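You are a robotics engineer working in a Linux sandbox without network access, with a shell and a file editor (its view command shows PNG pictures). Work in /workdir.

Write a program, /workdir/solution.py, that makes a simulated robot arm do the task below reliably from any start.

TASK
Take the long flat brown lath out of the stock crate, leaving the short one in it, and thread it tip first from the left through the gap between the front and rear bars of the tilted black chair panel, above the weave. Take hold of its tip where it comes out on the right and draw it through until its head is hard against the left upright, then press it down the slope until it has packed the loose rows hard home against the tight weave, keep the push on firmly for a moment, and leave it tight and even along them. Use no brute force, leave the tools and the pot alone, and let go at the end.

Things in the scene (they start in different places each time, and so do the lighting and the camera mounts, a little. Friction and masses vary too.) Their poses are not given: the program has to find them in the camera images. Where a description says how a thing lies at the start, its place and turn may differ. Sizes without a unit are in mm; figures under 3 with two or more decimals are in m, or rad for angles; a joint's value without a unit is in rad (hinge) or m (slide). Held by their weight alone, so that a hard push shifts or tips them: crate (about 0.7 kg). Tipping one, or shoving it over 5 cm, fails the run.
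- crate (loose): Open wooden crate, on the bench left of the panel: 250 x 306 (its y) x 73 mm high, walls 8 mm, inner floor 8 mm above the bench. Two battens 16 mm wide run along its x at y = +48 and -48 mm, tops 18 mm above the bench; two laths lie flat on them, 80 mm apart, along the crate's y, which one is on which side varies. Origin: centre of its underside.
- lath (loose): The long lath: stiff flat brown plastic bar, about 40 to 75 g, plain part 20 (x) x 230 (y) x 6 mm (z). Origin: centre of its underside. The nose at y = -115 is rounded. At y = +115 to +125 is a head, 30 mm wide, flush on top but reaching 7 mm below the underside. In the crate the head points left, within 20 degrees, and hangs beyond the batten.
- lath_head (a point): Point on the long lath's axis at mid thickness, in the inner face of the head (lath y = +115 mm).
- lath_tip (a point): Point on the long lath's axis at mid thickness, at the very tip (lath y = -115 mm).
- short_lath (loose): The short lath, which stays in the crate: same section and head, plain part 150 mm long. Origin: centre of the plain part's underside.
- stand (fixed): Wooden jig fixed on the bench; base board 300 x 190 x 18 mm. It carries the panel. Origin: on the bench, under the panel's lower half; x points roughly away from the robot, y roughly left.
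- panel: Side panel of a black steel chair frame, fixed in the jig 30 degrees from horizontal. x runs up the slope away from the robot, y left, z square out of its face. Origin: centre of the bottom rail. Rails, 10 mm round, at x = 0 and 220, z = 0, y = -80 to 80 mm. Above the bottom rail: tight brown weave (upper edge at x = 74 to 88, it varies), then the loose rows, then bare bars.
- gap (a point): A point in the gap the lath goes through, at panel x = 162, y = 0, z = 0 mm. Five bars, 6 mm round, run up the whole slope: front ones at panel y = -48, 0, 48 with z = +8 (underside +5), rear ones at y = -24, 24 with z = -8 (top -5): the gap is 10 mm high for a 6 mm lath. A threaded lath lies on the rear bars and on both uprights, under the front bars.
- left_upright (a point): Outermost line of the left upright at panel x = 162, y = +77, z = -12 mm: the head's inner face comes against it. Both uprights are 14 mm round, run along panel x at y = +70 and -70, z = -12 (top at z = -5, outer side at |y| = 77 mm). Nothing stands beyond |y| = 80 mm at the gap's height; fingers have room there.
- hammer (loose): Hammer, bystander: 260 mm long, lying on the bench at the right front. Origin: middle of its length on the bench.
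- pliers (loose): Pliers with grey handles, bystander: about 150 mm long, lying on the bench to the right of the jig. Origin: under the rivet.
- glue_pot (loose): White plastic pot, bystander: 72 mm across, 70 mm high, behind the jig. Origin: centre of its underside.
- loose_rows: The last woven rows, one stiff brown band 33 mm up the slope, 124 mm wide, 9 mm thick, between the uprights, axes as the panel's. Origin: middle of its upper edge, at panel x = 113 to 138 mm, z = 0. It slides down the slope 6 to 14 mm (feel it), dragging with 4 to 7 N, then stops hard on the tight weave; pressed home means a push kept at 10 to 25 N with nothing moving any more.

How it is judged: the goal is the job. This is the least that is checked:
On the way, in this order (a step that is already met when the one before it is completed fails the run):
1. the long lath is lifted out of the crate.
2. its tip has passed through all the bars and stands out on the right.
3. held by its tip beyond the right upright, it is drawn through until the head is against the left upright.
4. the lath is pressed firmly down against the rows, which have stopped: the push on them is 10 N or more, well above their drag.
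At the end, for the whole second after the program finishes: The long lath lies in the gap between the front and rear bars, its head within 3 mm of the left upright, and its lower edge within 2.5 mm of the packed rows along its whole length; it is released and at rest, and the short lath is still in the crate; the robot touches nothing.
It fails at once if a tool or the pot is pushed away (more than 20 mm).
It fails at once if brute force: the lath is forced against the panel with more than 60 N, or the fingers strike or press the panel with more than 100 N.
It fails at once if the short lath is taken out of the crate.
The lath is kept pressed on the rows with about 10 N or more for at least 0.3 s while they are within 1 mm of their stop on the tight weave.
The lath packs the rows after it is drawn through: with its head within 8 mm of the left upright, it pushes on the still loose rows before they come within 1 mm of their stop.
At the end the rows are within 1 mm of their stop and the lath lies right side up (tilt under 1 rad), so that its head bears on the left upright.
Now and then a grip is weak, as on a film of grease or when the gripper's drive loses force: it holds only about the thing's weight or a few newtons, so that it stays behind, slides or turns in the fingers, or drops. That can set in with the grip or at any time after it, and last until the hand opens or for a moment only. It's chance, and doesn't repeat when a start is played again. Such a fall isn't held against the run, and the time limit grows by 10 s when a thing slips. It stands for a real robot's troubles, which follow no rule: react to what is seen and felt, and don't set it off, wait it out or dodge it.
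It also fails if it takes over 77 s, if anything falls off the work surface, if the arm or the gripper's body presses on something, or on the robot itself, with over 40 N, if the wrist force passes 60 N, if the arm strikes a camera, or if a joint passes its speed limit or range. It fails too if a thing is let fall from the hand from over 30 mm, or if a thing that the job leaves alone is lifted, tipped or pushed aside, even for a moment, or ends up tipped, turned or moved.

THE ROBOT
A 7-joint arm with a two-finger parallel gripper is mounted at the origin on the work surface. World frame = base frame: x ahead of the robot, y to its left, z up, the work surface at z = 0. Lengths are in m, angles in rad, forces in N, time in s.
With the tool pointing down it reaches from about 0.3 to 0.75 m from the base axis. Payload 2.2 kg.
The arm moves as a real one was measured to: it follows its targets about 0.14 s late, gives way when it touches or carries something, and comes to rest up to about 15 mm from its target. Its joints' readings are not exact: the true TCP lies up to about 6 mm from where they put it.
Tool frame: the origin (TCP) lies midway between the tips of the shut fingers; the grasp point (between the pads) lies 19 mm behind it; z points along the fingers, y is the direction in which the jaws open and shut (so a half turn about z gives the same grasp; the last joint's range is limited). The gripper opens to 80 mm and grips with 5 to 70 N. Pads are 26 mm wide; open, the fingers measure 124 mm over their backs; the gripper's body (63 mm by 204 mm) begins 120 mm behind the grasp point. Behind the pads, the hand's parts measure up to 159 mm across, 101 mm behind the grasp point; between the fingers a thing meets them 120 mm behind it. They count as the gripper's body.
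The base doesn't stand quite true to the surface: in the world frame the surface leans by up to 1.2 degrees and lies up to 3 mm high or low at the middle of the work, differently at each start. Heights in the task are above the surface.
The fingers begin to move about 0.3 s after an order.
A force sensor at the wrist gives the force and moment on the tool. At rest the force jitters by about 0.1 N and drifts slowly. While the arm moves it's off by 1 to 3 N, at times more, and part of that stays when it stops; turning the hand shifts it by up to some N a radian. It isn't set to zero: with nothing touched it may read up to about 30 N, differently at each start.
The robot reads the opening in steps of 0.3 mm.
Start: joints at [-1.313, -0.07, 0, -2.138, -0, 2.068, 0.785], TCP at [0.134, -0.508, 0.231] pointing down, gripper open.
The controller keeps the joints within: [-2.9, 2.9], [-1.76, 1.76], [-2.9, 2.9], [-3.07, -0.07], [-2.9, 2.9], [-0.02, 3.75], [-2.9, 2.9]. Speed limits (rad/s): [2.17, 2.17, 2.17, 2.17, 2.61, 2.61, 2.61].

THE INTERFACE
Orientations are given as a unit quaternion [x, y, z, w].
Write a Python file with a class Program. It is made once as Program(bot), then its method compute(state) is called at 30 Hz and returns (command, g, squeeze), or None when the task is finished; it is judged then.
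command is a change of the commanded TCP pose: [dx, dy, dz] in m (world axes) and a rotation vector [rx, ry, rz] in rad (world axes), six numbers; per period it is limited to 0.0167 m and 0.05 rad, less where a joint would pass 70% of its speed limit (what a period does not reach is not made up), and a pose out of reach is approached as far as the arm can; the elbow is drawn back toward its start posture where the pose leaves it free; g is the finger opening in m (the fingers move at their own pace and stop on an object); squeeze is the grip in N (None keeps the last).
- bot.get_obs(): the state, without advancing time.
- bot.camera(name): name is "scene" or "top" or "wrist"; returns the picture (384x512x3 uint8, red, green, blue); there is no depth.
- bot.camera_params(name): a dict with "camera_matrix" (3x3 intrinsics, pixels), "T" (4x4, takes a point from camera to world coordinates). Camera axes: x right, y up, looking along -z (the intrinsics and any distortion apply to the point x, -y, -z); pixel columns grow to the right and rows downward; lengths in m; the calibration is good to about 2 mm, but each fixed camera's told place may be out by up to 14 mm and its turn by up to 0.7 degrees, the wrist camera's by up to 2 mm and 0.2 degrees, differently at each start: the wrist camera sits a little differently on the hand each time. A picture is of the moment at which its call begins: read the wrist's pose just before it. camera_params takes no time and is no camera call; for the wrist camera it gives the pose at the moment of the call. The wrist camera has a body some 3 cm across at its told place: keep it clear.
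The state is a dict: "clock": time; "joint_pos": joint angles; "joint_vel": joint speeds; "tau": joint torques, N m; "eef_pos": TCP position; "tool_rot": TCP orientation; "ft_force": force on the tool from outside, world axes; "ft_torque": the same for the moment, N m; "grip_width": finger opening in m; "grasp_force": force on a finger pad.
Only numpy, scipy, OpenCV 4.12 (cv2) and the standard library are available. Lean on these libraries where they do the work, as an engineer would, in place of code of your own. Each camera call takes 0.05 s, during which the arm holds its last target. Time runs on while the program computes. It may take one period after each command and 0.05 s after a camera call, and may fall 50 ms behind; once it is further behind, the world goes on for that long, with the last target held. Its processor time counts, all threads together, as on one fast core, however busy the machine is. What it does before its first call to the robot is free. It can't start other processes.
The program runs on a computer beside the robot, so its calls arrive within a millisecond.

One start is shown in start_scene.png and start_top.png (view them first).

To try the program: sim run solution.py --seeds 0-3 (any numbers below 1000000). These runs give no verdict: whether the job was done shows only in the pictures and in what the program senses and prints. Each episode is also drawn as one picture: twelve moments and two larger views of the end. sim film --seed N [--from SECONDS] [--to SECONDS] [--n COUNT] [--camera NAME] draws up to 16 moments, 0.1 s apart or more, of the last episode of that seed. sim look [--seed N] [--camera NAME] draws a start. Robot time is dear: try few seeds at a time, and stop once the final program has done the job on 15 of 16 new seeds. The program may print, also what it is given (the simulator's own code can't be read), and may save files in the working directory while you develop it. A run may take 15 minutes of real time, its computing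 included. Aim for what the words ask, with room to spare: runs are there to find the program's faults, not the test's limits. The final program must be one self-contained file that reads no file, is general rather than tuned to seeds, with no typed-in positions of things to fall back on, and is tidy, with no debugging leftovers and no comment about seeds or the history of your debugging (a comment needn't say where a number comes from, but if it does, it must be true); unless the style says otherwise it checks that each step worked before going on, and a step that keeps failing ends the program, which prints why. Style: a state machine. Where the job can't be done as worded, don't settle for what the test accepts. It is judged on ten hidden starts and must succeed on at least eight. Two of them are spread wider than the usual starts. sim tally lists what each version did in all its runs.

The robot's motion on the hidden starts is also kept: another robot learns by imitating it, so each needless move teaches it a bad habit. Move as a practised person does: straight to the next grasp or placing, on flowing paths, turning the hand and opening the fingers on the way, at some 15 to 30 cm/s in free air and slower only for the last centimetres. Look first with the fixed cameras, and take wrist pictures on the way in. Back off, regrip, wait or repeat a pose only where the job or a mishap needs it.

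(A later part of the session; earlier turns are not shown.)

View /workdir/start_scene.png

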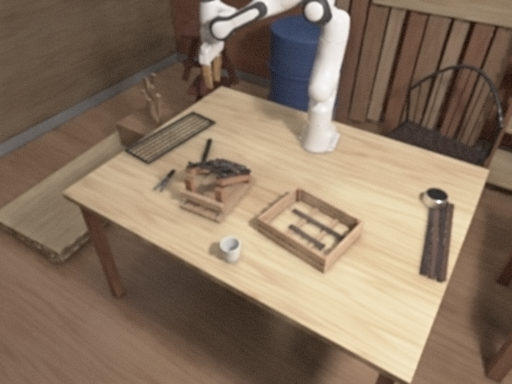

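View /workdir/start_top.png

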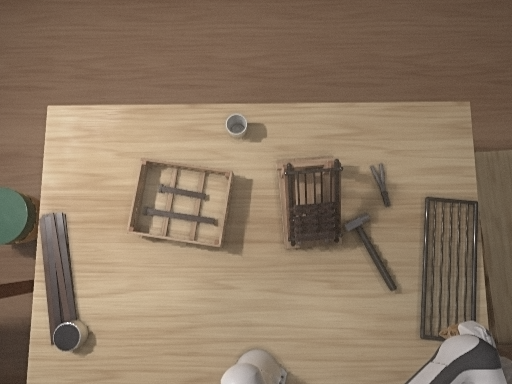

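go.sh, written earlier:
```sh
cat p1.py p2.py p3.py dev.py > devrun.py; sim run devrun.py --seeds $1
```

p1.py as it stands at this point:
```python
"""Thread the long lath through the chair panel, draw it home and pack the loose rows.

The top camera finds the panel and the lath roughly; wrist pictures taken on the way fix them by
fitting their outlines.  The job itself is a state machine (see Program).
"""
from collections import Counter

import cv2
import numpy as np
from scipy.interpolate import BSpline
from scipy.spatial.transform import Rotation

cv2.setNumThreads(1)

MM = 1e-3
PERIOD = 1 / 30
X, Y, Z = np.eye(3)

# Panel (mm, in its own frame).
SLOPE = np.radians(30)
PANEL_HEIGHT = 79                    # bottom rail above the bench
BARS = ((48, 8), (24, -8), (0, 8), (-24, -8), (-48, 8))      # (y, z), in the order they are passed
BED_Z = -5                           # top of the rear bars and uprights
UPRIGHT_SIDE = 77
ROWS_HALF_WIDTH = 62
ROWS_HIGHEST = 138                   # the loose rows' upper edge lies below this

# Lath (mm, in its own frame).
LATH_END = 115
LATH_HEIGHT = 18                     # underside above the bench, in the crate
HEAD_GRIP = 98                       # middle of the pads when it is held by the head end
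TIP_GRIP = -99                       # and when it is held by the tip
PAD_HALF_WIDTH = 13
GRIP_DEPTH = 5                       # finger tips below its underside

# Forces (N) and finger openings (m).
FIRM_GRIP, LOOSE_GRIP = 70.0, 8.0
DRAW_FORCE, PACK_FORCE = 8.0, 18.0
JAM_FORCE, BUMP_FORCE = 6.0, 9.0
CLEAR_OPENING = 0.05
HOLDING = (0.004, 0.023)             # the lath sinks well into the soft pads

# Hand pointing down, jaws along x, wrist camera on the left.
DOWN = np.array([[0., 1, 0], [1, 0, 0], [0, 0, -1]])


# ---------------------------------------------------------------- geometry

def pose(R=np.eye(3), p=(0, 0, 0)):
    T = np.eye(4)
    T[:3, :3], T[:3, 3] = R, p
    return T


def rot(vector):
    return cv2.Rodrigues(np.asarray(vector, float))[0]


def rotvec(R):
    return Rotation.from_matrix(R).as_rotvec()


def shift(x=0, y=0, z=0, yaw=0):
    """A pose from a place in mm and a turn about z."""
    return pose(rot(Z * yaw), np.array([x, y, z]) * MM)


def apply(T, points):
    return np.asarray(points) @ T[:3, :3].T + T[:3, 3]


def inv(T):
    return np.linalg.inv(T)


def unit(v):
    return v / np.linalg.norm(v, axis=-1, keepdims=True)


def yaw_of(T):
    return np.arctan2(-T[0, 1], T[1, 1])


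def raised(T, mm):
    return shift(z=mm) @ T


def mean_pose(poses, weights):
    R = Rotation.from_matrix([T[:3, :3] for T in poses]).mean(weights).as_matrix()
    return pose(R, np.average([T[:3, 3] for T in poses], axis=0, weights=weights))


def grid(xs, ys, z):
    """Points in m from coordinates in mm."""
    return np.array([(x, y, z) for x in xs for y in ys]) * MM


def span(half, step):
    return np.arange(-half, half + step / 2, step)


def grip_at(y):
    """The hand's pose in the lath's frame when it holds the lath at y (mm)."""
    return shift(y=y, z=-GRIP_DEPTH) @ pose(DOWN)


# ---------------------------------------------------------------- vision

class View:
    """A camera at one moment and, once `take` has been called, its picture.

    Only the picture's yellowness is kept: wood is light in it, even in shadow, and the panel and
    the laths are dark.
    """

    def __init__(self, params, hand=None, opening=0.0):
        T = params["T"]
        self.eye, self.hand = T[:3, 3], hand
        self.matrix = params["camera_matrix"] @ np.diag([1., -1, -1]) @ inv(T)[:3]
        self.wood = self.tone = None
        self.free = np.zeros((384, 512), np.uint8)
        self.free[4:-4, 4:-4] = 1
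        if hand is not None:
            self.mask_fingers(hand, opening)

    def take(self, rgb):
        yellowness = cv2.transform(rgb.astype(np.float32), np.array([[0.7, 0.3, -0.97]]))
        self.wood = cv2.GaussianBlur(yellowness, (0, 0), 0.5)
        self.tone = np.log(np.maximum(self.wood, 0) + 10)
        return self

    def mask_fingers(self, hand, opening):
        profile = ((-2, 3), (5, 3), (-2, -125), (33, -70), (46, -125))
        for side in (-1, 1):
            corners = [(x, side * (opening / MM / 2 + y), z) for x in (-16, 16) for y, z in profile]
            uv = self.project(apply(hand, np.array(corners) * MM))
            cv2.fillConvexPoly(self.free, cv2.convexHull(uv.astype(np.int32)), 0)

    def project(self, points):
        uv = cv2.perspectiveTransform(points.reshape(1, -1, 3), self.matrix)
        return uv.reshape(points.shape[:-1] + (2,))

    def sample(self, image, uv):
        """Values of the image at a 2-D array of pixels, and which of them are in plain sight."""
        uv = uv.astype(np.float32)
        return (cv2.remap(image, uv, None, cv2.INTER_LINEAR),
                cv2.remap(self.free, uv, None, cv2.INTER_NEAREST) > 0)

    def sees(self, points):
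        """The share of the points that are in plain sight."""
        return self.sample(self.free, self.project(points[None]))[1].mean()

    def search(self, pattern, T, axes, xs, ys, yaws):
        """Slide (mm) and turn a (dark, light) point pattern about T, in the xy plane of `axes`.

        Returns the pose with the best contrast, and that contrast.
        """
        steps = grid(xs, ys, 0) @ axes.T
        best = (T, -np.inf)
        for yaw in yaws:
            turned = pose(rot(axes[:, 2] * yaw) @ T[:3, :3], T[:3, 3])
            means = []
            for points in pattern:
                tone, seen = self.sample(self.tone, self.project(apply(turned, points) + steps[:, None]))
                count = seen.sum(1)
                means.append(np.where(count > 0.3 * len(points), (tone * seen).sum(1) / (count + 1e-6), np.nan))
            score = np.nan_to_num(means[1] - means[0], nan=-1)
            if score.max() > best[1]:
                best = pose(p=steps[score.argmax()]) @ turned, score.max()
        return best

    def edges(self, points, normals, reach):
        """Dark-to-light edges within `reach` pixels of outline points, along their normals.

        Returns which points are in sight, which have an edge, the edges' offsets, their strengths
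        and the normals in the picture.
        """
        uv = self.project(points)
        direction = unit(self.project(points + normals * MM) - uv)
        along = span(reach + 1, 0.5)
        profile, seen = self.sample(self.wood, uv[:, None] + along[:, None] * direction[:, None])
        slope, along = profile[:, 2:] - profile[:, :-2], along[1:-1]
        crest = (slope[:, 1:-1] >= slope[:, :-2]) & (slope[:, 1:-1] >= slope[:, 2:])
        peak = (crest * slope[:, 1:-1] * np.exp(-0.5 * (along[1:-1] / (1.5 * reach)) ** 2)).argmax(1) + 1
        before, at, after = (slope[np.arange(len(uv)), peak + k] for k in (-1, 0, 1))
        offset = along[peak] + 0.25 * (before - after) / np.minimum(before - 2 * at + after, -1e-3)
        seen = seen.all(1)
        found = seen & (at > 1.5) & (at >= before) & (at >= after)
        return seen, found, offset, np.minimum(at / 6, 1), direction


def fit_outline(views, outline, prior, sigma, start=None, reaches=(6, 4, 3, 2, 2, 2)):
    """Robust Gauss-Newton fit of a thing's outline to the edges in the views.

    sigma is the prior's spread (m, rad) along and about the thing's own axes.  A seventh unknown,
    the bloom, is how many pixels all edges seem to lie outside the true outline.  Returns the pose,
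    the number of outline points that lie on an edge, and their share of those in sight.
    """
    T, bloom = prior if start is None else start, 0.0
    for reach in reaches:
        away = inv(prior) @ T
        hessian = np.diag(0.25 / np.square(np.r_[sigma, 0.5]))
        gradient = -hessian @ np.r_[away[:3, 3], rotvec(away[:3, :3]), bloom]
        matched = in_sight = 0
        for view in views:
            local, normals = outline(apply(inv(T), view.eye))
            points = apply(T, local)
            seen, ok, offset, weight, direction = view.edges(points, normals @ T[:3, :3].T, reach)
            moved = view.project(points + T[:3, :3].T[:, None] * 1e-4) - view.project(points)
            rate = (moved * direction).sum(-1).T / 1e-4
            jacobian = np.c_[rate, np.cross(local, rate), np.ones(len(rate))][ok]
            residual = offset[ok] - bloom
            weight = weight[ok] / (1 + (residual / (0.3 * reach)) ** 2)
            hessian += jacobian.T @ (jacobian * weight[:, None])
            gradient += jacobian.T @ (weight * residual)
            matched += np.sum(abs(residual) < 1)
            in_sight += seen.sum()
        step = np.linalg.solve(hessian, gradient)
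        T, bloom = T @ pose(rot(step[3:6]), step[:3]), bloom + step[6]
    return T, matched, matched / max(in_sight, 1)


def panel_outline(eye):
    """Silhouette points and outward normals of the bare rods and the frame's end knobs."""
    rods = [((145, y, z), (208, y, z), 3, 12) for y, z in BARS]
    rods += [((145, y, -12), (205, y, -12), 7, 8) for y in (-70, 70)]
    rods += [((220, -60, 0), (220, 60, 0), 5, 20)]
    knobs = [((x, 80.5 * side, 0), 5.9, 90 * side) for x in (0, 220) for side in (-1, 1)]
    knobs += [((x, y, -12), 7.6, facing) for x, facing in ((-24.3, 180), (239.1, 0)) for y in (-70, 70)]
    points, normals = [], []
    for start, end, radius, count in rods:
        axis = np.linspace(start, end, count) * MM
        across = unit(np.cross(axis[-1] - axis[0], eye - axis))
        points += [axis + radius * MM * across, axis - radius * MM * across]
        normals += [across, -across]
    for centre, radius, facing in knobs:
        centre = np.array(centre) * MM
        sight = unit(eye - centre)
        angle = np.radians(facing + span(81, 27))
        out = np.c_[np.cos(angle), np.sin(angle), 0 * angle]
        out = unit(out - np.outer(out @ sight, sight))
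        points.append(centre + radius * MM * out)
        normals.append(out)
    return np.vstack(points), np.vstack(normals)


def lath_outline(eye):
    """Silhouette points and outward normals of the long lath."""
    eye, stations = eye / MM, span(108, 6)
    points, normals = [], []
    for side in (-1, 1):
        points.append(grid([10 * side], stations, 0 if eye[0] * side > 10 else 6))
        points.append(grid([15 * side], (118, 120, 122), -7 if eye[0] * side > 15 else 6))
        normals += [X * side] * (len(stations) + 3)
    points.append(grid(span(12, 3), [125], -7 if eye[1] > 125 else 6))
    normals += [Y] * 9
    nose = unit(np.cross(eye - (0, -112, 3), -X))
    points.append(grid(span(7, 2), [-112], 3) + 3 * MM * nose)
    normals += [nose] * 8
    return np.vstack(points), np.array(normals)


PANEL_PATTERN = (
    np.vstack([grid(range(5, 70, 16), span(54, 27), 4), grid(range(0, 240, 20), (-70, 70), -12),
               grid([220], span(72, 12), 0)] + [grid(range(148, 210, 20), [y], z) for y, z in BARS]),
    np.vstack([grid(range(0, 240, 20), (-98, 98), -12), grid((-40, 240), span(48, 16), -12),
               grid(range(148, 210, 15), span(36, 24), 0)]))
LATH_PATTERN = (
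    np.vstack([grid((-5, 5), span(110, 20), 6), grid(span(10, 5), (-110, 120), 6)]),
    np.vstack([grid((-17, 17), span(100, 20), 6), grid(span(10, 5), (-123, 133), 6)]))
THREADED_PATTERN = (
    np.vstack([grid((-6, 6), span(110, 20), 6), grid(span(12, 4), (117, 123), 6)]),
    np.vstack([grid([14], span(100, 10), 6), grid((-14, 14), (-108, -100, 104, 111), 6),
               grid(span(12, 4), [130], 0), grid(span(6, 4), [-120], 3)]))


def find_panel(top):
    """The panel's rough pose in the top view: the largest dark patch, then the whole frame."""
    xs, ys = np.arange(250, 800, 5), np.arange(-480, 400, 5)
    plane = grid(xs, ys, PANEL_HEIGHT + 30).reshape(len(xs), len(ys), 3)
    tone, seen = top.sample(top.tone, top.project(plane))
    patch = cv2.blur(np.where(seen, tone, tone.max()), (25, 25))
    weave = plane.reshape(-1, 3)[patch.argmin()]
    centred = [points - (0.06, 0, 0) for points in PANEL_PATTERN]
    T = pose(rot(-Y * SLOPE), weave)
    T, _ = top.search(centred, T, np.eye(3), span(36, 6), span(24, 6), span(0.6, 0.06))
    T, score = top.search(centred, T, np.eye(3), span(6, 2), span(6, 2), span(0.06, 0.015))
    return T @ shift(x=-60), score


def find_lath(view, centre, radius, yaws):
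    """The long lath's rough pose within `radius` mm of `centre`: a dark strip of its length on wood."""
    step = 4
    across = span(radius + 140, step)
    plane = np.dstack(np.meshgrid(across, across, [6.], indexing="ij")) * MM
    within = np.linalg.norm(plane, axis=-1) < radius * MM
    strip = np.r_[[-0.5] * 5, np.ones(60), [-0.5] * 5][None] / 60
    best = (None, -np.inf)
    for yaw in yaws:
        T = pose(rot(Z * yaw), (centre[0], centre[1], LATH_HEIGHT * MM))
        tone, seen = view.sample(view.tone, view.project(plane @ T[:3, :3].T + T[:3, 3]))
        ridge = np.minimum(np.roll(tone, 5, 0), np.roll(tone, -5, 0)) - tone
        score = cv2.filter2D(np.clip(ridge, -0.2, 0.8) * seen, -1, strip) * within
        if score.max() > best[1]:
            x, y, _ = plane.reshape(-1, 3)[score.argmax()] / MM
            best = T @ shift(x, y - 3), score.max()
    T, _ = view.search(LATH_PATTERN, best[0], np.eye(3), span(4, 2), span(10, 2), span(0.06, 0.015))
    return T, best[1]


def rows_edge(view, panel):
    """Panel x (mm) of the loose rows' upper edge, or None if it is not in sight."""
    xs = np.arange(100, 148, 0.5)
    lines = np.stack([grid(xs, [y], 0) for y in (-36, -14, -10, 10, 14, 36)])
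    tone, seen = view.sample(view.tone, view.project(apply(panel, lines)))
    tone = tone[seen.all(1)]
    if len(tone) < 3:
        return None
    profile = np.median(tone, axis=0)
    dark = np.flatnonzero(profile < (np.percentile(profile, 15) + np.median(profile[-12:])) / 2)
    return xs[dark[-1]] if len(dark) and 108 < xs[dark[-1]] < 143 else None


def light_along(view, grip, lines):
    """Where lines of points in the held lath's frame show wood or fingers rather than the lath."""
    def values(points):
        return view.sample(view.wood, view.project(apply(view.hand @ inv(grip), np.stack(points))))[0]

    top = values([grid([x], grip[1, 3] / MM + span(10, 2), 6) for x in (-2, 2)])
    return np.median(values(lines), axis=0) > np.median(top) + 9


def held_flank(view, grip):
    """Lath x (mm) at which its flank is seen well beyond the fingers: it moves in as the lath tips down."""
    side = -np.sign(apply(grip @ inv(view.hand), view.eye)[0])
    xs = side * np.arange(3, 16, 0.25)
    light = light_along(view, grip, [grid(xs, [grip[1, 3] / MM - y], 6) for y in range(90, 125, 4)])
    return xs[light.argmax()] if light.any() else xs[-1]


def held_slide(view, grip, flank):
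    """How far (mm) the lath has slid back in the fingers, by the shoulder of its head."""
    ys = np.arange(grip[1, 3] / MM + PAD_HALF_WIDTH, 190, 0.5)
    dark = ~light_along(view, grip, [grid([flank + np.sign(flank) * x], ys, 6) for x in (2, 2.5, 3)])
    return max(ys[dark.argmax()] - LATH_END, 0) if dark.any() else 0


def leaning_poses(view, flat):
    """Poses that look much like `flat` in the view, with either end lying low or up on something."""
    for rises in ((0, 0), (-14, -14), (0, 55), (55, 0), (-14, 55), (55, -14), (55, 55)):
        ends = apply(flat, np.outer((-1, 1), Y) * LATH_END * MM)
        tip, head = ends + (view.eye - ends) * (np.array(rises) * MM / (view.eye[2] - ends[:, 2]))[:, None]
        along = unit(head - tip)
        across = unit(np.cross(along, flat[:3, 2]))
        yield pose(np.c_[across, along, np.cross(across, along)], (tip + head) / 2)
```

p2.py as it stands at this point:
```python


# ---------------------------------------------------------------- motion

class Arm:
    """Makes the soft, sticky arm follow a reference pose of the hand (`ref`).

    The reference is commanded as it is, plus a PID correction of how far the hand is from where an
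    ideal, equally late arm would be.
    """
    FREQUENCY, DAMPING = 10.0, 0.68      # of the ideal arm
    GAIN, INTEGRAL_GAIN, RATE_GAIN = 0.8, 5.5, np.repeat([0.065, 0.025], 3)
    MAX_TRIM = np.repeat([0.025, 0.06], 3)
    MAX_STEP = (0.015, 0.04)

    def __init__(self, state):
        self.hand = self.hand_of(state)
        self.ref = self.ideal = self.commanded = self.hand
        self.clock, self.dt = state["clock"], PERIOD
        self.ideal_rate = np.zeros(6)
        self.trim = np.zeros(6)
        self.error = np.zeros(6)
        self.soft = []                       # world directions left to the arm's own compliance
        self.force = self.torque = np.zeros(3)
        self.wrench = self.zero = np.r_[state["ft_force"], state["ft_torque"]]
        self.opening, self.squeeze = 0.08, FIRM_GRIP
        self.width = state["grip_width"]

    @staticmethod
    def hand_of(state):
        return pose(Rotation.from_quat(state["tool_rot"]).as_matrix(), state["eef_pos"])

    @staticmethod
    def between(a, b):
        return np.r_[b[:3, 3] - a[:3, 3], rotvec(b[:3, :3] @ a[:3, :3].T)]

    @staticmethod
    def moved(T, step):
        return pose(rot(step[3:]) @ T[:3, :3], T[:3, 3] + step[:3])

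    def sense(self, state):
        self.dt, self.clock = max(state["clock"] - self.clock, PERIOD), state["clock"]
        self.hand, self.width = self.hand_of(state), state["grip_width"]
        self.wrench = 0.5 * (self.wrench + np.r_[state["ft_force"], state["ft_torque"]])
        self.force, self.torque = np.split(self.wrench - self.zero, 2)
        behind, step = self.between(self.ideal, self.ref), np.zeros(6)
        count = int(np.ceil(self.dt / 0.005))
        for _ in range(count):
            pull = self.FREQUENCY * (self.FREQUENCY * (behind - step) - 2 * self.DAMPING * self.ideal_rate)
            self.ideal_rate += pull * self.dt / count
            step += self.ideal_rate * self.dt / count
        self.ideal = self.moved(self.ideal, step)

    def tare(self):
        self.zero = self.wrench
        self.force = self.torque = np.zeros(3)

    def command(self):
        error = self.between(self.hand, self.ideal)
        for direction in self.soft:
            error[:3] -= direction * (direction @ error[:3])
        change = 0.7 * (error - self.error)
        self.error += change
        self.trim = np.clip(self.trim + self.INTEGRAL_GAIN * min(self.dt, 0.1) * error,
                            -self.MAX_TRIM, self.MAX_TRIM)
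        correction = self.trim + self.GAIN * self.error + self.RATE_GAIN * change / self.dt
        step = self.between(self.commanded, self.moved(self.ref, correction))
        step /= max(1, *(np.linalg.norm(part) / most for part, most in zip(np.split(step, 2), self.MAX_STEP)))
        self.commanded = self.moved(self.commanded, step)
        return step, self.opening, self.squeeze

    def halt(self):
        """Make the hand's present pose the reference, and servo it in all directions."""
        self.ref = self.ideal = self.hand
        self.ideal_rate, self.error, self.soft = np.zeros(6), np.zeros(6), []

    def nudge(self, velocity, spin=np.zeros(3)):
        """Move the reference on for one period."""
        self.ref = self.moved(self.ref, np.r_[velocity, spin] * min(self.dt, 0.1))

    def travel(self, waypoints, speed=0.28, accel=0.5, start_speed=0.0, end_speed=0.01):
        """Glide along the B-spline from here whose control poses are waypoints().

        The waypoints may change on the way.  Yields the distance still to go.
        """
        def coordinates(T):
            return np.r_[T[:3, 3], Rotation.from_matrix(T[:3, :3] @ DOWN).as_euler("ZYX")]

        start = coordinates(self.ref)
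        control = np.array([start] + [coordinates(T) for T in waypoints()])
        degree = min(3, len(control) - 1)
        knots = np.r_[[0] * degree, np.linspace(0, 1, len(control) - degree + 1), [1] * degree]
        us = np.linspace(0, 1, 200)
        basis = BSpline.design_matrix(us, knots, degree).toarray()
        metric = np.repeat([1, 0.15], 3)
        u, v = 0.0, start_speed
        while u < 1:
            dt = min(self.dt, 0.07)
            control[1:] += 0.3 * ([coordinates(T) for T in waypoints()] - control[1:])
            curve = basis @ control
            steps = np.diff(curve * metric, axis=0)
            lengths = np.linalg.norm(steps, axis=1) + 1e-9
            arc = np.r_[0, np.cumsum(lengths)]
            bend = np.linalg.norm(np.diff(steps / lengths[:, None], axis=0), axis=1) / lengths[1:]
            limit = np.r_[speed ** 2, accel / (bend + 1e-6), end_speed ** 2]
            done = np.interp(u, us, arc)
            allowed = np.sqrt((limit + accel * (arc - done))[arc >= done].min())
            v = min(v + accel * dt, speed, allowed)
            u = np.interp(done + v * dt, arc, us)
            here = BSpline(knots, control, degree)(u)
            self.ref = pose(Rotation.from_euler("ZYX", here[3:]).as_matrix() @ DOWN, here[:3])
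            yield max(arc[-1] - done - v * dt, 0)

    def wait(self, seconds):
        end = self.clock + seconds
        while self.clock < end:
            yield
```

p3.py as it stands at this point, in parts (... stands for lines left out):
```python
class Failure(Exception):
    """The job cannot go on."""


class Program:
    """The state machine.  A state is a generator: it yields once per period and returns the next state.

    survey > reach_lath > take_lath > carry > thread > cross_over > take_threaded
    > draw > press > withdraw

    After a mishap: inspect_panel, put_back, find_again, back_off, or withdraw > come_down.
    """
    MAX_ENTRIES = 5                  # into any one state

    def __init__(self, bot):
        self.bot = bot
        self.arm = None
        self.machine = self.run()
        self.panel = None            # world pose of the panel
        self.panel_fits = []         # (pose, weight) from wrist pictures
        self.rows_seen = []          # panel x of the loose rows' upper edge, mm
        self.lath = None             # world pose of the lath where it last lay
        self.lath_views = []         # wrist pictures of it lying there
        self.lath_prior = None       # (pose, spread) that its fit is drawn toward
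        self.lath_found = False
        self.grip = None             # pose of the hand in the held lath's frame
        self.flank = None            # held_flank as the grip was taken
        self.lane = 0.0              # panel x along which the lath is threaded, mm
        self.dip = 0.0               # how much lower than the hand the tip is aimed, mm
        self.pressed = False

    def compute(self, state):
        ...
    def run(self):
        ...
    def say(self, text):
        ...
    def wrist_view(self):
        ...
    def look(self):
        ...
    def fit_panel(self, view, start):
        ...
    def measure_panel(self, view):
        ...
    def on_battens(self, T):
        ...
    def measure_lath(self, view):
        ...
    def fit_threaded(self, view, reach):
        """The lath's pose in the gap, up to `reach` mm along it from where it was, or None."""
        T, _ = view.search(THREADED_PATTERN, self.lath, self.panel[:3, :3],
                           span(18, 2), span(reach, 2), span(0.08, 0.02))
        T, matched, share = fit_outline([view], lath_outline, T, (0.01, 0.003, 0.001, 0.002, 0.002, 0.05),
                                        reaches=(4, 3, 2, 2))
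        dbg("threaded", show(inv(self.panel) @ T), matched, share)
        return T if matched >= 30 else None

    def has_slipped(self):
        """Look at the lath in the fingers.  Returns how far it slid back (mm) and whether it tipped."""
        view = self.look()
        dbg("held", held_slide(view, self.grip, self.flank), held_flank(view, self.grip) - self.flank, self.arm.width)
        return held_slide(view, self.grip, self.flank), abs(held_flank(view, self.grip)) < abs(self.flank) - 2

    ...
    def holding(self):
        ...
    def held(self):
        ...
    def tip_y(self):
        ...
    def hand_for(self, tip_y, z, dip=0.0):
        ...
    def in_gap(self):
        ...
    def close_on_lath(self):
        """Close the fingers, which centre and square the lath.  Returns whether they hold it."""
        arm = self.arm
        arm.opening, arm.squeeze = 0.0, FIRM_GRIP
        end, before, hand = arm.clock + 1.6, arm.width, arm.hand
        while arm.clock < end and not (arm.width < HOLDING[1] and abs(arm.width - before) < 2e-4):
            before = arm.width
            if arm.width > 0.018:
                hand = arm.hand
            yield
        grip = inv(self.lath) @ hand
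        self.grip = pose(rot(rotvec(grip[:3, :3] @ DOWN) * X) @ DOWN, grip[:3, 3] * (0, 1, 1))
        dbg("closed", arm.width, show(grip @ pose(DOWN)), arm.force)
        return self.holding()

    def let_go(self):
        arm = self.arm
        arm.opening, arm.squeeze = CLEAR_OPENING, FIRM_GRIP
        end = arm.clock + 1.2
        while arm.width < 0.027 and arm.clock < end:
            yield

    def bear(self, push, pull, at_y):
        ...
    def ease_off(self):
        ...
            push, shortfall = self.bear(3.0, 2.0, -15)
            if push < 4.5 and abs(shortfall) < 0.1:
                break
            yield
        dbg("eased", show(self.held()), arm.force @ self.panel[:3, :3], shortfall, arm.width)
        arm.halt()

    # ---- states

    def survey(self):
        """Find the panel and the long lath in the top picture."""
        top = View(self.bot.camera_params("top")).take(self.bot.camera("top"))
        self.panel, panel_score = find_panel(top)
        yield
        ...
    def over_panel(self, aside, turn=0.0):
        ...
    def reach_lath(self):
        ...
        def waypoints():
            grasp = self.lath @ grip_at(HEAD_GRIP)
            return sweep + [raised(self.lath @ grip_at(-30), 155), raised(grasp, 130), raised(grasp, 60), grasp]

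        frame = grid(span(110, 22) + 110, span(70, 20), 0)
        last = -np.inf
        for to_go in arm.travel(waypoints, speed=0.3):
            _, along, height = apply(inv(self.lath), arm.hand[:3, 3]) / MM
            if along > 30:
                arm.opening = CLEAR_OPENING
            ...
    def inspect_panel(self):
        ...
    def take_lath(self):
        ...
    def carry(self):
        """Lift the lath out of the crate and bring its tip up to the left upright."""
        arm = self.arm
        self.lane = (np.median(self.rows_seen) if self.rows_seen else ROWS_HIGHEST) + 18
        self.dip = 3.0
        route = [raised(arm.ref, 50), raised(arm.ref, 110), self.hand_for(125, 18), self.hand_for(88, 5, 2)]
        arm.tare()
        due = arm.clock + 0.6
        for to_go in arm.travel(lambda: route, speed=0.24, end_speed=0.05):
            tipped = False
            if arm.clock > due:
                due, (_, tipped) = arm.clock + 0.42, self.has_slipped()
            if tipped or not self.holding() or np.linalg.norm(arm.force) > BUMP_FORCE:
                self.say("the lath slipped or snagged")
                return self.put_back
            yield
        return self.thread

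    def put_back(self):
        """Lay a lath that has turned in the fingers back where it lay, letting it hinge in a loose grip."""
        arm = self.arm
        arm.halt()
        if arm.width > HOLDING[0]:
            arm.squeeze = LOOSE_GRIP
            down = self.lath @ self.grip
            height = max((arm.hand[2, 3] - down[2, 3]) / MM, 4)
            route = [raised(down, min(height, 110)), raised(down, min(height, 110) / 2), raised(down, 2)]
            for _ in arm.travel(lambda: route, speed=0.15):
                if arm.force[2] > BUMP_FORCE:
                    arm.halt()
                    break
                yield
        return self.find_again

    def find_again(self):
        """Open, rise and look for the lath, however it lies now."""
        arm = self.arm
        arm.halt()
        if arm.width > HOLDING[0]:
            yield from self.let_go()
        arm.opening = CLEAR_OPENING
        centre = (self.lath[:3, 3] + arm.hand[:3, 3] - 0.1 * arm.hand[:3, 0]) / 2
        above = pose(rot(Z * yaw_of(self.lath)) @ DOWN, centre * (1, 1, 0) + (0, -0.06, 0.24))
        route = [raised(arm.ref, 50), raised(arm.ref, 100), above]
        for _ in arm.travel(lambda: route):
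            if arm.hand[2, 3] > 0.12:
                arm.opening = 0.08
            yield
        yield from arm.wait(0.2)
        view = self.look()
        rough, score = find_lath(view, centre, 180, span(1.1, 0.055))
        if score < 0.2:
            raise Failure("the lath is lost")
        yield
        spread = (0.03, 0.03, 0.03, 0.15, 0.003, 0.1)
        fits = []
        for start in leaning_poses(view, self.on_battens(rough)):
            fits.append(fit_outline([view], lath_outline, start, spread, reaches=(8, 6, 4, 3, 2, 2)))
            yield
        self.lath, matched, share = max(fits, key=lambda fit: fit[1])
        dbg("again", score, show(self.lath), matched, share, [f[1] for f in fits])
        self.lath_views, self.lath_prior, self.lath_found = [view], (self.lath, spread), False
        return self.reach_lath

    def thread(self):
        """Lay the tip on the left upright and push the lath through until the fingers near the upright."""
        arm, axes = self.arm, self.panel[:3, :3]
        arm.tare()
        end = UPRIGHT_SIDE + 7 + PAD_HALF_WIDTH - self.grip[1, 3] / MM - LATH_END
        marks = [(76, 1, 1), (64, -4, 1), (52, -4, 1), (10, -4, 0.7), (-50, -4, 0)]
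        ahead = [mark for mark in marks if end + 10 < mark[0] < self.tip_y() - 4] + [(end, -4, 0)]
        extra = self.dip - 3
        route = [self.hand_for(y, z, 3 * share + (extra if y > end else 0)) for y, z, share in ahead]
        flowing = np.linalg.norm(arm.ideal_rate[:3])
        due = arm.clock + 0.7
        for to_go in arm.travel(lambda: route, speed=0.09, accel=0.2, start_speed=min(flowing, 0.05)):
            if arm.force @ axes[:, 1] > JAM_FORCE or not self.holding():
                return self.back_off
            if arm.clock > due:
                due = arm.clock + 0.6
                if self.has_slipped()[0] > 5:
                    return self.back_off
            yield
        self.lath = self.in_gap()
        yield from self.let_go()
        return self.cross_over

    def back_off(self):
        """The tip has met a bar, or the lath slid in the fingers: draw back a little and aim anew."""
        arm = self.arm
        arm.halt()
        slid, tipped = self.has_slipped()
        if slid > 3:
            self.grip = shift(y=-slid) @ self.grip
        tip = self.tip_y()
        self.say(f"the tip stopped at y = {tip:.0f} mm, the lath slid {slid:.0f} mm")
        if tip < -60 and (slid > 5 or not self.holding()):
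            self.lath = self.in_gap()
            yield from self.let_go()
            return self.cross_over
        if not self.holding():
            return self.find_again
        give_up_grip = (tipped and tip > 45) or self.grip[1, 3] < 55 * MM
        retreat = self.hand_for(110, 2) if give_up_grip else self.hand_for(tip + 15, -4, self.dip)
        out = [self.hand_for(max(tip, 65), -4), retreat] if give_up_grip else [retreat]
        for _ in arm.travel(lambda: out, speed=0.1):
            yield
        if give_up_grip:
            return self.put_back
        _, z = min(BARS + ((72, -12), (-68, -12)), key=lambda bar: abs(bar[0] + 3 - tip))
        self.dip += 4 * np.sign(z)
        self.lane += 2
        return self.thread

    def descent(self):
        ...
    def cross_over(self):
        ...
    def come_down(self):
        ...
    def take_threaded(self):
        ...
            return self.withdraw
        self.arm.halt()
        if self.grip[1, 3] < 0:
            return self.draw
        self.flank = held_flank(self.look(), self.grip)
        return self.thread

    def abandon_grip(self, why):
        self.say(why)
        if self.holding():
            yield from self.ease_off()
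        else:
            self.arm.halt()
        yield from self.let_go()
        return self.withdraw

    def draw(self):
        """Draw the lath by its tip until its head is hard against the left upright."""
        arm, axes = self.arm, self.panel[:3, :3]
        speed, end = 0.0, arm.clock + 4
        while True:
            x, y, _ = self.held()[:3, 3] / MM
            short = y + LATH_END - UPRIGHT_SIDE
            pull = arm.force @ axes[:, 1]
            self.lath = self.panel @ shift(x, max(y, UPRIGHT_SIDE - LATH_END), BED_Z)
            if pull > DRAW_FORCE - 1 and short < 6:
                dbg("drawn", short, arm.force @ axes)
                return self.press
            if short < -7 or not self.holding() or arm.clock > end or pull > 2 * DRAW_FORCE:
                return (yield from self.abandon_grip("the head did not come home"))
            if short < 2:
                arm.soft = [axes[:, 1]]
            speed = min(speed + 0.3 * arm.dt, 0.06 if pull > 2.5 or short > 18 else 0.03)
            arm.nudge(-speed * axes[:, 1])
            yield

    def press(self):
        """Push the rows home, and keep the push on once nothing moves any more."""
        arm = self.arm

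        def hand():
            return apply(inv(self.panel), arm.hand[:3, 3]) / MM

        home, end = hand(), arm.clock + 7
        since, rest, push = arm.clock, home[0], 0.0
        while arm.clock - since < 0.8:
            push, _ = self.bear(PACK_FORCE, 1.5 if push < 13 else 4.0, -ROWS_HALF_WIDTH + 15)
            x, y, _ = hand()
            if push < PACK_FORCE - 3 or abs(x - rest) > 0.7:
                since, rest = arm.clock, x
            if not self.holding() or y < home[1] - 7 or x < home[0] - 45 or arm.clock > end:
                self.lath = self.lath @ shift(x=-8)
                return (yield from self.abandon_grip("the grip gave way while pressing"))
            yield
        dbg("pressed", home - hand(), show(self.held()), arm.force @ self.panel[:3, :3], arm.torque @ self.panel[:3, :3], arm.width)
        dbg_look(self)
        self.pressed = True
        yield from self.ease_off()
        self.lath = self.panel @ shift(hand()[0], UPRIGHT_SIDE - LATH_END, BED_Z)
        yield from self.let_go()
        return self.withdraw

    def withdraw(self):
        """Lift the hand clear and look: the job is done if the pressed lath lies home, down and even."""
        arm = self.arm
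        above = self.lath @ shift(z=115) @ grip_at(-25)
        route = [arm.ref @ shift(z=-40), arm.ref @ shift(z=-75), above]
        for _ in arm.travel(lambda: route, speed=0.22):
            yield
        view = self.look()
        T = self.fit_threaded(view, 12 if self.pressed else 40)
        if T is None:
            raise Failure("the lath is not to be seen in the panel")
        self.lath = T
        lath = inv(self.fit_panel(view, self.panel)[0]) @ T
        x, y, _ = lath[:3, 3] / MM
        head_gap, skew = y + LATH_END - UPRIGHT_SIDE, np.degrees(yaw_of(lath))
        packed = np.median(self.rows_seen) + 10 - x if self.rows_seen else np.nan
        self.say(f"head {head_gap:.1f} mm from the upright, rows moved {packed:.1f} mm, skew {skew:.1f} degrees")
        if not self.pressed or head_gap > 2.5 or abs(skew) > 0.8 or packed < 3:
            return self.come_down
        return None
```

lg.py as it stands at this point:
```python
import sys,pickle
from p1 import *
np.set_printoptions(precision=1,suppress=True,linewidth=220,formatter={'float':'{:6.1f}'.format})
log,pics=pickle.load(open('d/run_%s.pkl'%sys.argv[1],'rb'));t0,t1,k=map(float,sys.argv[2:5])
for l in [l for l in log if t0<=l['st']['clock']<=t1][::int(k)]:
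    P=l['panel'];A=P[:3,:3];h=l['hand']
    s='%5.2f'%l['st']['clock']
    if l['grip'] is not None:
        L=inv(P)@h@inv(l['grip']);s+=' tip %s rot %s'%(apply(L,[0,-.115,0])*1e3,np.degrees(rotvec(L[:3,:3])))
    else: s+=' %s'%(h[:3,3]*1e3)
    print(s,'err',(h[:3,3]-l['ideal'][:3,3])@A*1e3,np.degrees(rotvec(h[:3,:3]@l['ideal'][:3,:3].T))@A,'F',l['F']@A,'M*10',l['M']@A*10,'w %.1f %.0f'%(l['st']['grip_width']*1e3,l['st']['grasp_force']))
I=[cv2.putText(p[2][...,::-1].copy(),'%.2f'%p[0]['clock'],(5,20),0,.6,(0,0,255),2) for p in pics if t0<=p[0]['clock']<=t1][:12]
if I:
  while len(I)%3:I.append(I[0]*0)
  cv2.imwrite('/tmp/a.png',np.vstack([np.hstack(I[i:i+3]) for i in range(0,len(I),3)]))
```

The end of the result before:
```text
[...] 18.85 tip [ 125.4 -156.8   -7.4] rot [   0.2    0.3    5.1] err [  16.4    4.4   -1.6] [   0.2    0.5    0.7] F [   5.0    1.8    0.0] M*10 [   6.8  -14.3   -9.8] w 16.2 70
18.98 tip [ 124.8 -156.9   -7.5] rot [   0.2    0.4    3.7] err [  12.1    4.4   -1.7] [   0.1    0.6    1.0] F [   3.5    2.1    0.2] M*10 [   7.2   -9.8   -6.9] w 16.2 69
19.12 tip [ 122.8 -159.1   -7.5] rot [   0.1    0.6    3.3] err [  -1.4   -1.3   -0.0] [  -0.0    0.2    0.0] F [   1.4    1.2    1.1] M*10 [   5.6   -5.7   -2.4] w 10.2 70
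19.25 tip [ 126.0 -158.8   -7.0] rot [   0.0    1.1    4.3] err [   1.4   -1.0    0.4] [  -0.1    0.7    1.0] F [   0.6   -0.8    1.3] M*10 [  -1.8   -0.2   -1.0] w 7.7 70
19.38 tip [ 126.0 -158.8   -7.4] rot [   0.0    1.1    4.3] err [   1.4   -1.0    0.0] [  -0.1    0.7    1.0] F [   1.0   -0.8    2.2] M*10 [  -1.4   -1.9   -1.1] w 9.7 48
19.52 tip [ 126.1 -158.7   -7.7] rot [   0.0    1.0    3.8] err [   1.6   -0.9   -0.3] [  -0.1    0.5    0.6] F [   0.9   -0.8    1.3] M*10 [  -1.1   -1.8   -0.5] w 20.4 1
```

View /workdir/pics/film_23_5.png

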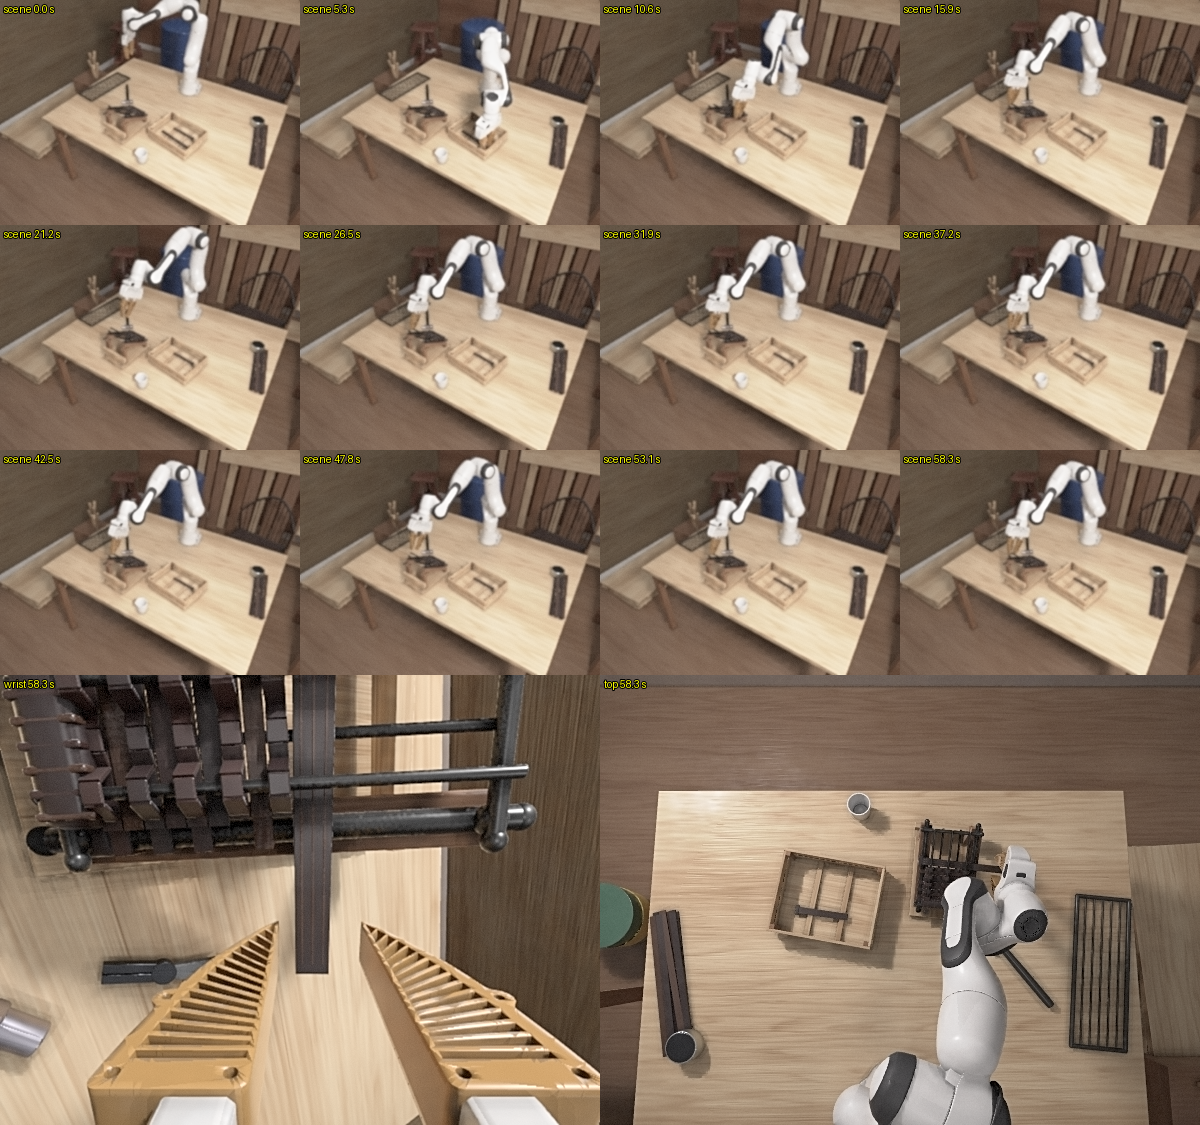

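```bash
cd /workdir; python3 - <<'E'
s=open('p1.py').read()
s=s.replace("FIRM_GRIP, LOOSE_GRIP = 70.0, 8.0","GRIP_FORCE = 32.0").replace("DRAW_FORCE, PACK_FORCE = 8.0, 18.0","DRAW_FORCE, PACK_FORCE = 7.0, 19.0")
s=s.replace("CLEAR_OPENING = 0.05\n","CLEAR_OPENING, PUSH_OPENING = 0.05, 0.07\n").replace("ROWS_HALF_WIDTH = 62\n","")
s=s.replace("# Lath (mm, in","PUSH_Y = -24                         # over a rear bar, between two front ones\n\n# Lath (mm, in").replace("lies below this\n\nPUSH_Y","lies below this\nPUSH_Y")
s=s.replace("HOLDING = (0.004,","HOLDING = (0.005,")
open('p1.py','w').write(s)
s=open('p2.py').read()
s=s.replace("self.opening, self.squeeze = 0.08, FIRM_GRIP","self.opening = 0.08").replace("self.opening, self.squeeze","self.opening, GRIP_FORCE")
s=s.replace('        self.width = state["grip_width"]\n','        self.width, self.pad_force = state["grip_width"], state["grasp_force"]\n')
s=s.replace('        self.hand, self.width = self.hand_of(state), state["grip_width"]\n','        self.hand = self.hand_of(state)\n        self.width, self.pad_force = state["grip_width"], state["grasp_force"]\n')
s=s.replace('''velocity, spin=np.zeros(3)):''','velocity):').replace("self.moved(self.ref, np.r_[velocity, spin] * min(self.dt, 0.1))","pose(p=velocity * min(self.dt, 0.1)) @ self.ref")
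open('p2.py','w').write(s)
s=open('p3.py').read()
s=s.replace("arm.opening, arm.squeeze = 0.0, FIRM_GRIP","arm.opening = 0.0").replace("arm.opening, arm.squeeze = CLEAR_OPENING, FIRM_GRIP","arm.opening = CLEAR_OPENING")
s=s.replace("if arm.width > 0.018:","if arm.width > 0.019:")
a=s.index("    def bear(");b=s.index("    # ---- states");s=s[:a]+s[b:]
s=s.replace("            arm.squeeze = LOOSE_GRIP\n","").replace("back where it lay, letting it hinge in a loose grip.","back where it lay.")
s=s.replace("if tipped or not self.holding() or np","if tipped or arm.pad_force < 0.6 * GRIP_FORCE or not self.holding() or np")
s=s.replace("self.has_slipped()[0] > 5","self.has_slipped()[0] > 7").replace("if slid > 3:","if slid > 4:").replace("slid > 5 or","slid > 7 or")
a=s.index("        T, _ = view.search(THREADED");b=s.index('        dbg("threaded"')
s=s[:a]+'''        best, _ = view.search(THREADED_PATTERN, self.lath, self.panel[:3, :3],
                              span(18, 2), span(reach, 2), span(0.08, 0.02))
        unslid = best @ shift(y=(inv(best) @ self.lath)[1, 3] / MM)
        spread = (0.01, 0.003, 0.001, 0.002, 0.002, 0.05)
        fits = [fit_outline([view], lath_outline, start, spread, reaches=(4, 3, 2, 2)) for start in (unslid, best)]
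        T, matched, share = max(fits, key=lambda fit: fit[1])
'''+s[b:]
a=s.index("    def abandon_grip(");b=s.index("        view = self.look()\n        T = self.fit_threaded(view, 12")
s=s[:a]+'''    def draw(self):
        """Draw the lath by its tip until its head is hard against the left upright."""
        arm, axes = self.arm, self.panel[:3, :3]
        speed, end = 0.0, arm.clock + 4
        while True:
            short = self.held()[1, 3] / MM + LATH_END - UPRIGHT_SIDE
            pull = arm.force @ axes[:, 1]
            home = pull > DRAW_FORCE and short < 6
            if home or short < -12 or not self.holding() or pull > 2 * DRAW_FORCE or arm.clock > end:
                break
            if short < 2:
                arm.soft = [axes[:, 1]]
            speed = min(speed + 0.3 * arm.dt, 0.07 if pull > 2.5 or short > 15 else 0.04)
            arm.nudge(-speed * axes[:, 1])
            yield
        dbg("drawn", short, arm.force @ axes, arm.width)
        self.lath = self.panel @ shift(self.held()[0, 3] / MM, UPRIGHT_SIDE - LATH_END + max(short, 0), BED_Z)
        arm.halt()
        yield from self.let_go()
        if home:
            return self.reach_edge
        self.say("the head did not come home")
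        return self.withdraw

    def pusher(self, z):
        """The open hand with its upper finger's tip at height z (mm), just above the lath's upper edge.

        The hand leans up the slope, which keeps the lower finger off the weave.
        """
        x = (inv(self.panel) @ self.lath)[0, 3] / MM + 10 + 9
        return (self.panel @ shift(x, PUSH_Y, z) @ pose(rot(Y * np.radians(15)))
                @ shift(x=-PUSH_OPENING / 2 / MM) @ pose(DOWN))

    def reach_edge(self):
        """Set a finger behind the lath near its middle: pushed from the tip, it would twist in the pads."""
        arm = self.arm
        arm.opening = PUSH_OPENING
        low = apply(inv(self.panel), arm.ref[:3, 3])[2] < 0.03
        route = [arm.ref @ shift(z=-30), arm.ref @ shift(z=-55)] if low else []
        route += [self.pusher(45), self.pusher(22), self.pusher(BED_Z + 1)]
        for to_go in arm.travel(lambda: route, speed=0.2):
            if to_go > 0.05:
                arm.tare()
            elif np.linalg.norm(arm.force) > BUMP_FORCE:
                self.say("the finger met something on the way down")
                arm.halt()
                return self.withdraw
            yield
        return self.press

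    def press(self):
        """Push the rows home, and keep the push on for a moment once nothing moves any more."""
        arm, axes = self.arm, self.panel[:3, :3]
        start = rest = axes[:, 0] @ arm.hand[:3, 3] / MM
        since, end, drawn = arm.clock, arm.clock + 7, 0.0
        while arm.clock - since < 0.7:
            push, _, lift = arm.force @ axes
            x = axes[:, 0] @ arm.hand[:3, 3] / MM
            if push < PACK_FORCE - 3 or abs(x - rest) > 0.6:
                since, rest = arm.clock, x
            if x < start - 45 or arm.clock > end:
                self.say("the finger did not bear on the lath")
                break
            arm.soft = [axes[:, 0]] + [axes[:, 2]] * int(lift > 2)
            aside = 0.004 if push > 4 and drawn < 2 * MM else 0.0        # keeps the head on the upright
            drawn += aside * arm.dt
            arm.nudge(axes @ (np.clip(0.011 * (push - PACK_FORCE), -0.055, 0.055), -aside, 0))
            yield
        else:
            self.pressed = True
            self.lath = self.lath @ shift(x=9 + x - start)
        dbg("pressed", x - start, arm.force @ axes, arm.width)
        dbg_look(self)
        while axes[:, 0] @ (arm.hand[:3, 3] - arm.ref[:3, 3]) > 0:
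            arm.nudge(0.12 * axes[:, 0])
            yield
        arm.halt()
        return self.withdraw

    def withdraw(self):
        """Lift the hand clear and look: the job is done if the pressed lath lies home, down and even."""
        arm = self.arm
        x, y, _ = (inv(self.panel) @ self.lath)[:3, 3] / MM
        above = pose(arm.ref[:3, :3], apply(self.panel, np.array([x, y - 25, 105]) * MM))
        route = [arm.ref @ shift(z=-35), arm.ref @ shift(z=-70), above]
        for _ in arm.travel(lambda: route, speed=0.22):
            yield
'''+s[b:]
a=s.index("        if not self.pressed or head_gap")
s=s[:a]+'''        if head_gap > 2 or not self.drawn:
            return self.come_down
        if not self.pressed or abs(skew) > 0.7 or packed < 3:
            return self.reach_edge
        return None
'''
s=s.replace("        if home:\n","        if home:\n            self.drawn = True\n").replace("self.pressed = False","self.drawn = self.pressed = False")
s=s.replace("end, drawn = arm.clock, arm.clock + 7, 0.0","end, crept = arm.clock, arm.clock + 7, 0.0").replace("and drawn < 2","and crept < 2").replace("drawn += aside","crept += aside")
s=s.replace("draw > press","draw > reach_edge > press")
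open('p3.py','w').write(s)
E
cat >> lg.py <<'E'
E
sed -i "s/if l\['grip'\] is not None:/if len(sys.argv)>5: s+=' hand %s'%(apply(inv(P)@h,[0,.035,0])*1e3)\n    elif l['grip'] is not None:/" lg.py
sh go.sh 4-5 | grep -v " lath \[\| rows [0-9]"
```

```text
seed 4: ran (23.1 s)
  peaks (forces smoothed over 0.04 s; joint_speed as a share of its limit): {'wrist_N': 19.48, 'joint_speed': 0.44}
  printed:
      0.0 s  survey
       0.08 [ 441.62 -167.23   79.  ] [ -8.59 -30.    -0.  ] 0.7065 [464.56 195.92  18.  ] [-8.59  0.    0.  ] 0.68
      0.1 s  reach_lath
       2.48 panel [ 452.85 -174.49   81.06] [ -9.77 -29.15  -0.68] 175 0.9211
       2.70 panel [ 453.2  -174.35   81.05] [ -9.77 -29.    -0.43] 203 0.9398
      5.3 s  take_lath
       6.05 closed 0.0173 [ 0.65 98.5  -8.1 ] [-0.35  0.   -0.09] [-0.06  0.36 -0.81]
       6.05 flank 10.75
      6.0 s  carry
       6.67 held 1.4999 0.25 0.0173
       7.12 held 2.9999 -0.5 0.0173
       7.57 held 2.9999 -0.75 0.0173
       8.02 held 2.4999 0.75 0.0173
      8.1 s  thread
       8.80 held 2.9999 1.5 0.0173
       9.42 held 2.9999 5.0 0.0173
       10.03 held 3.4999 5.0 0.0173
       10.65 held 2.4999 5.0 0.0173
     11.2 s  cross_over
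       11.97 threaded [139.4   -2.54  -5.26] [-0.13  0.01 -0.01] 72 0.809
       12.28 threaded [139.47  -1.97  -6.92] [-0.08  0.01  0.01] 76 0.7835
     13.4 s  take_threaded
       14.13 closed 0.017 [   4.17 -100.27   -8.9 ] [-0.11 -0.21  0.03] [ 0.15 -0.46  0.45]
     14.1 s  draw
       15.37 drawn -1.672 [-0.65  7.1   1.11] 0.017
     15.8 s  reach_edge
     17.5 s  press
       20.07 pressed -35.0753 [18.93  3.26 -3.76] 0.0701
     20.7 s  withdraw
       21.75 threaded [120.13 -37.44  -6.41] [-0.03  0.01 -0.  ] 60 0.6186
       21.75 panel [ 453.94 -174.35   80.87] [ -9.72 -29.23  -0.56] 224 0.9143
     21.8 s  head 0.3 mm from the upright, rows moved 12.1 mm, skew -0.1 degrees
     21.8 s  done
    d/run_03c7.pkl
seed 5: ran (23.03 s)
  peaks (forces smoothed over 0.04 s; joint_speed as a share of its limit): {'wrist_N': 18.49, 'joint_speed': 0.42}
  printed:
      0.0 s  survey
       0.08 [ 513.25 -152.33   79.  ] [ -5.16 -30.     0.  ] 0.7164 [586.11 192.92  18.  ] [-12.61   0.     0.  ] 0.6468
      0.1 s  reach_lath
       2.58 panel [ 521.4  -155.74   73.66] [ -6.   -29.48   0.99] 175 0.9563
       2.80 panel [ 521.23 -155.52   73.59] [ -6.08 -29.62   1.15] 212 0.9381
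       3.02 panel [ 521.14 -155.01   73.89] [ -6.12 -29.35   1.06] 142 0.9045
      5.5 s  take_lath
       6.23 closed 0.0173 [ 0.04 98.59 -7.82] [-0.03  0.03 -0.  ] [-0.56 -0.56 -0.8 ]
       6.23 flank 10.75
      6.2 s  carry
       6.85 held 0 -0.75 0.0173
       7.30 held 0 -1.0 0.0173
       7.75 held 0 -0.5 0.0173
      8.0 s  thread
       8.73 held 0 -0.75 0.0173
       9.35 held 0 1.0 0.0173
       9.97 held 0 0.0 0.0173
       10.58 held 4.0885 -0.5 0.0173
     11.2 s  cross_over
       11.90 threaded [141.84  -0.23  -5.09] [-0.57  0.    0.  ] 75 0.8427
       12.22 threaded [142.34   0.93  -6.64] [-0.55  0.    0.04] 81 0.8351
     13.3 s  take_threaded
       14.07 closed 0.0173 [  3.37 -99.59  -8.89] [-0.16 -0.21  0.16] [-0.53 -0.59  0.57]
     14.1 s  draw
       15.33 drawn -0.8763 [-0.75  7.65  1.47] 0.0173
     15.8 s  reach_edge
     17.5 s  press
       20.00 pressed -30.1615 [19.02  1.49 -1.16] 0.0701
     20.6 s  withdraw
       21.68 threaded [127.2  -37.13  -6.24] [0.12 0.   0.01] 70 0.7216
       21.68 panel [ 522.24 -155.01   73.74] [ -5.96 -29.75   0.96] 226 0.9224
     21.7 s  head 0.1 mm from the upright, rows moved 8.2 mm, skew 0.0 degrees
     21.7 s  done
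    d/run_5ae4.pkl
seed 4 drawn, picture: /workdir/pics/film_25_4.png
seed 5 drawn, picture: /workdir/pics/film_25_5.png
2 run
```

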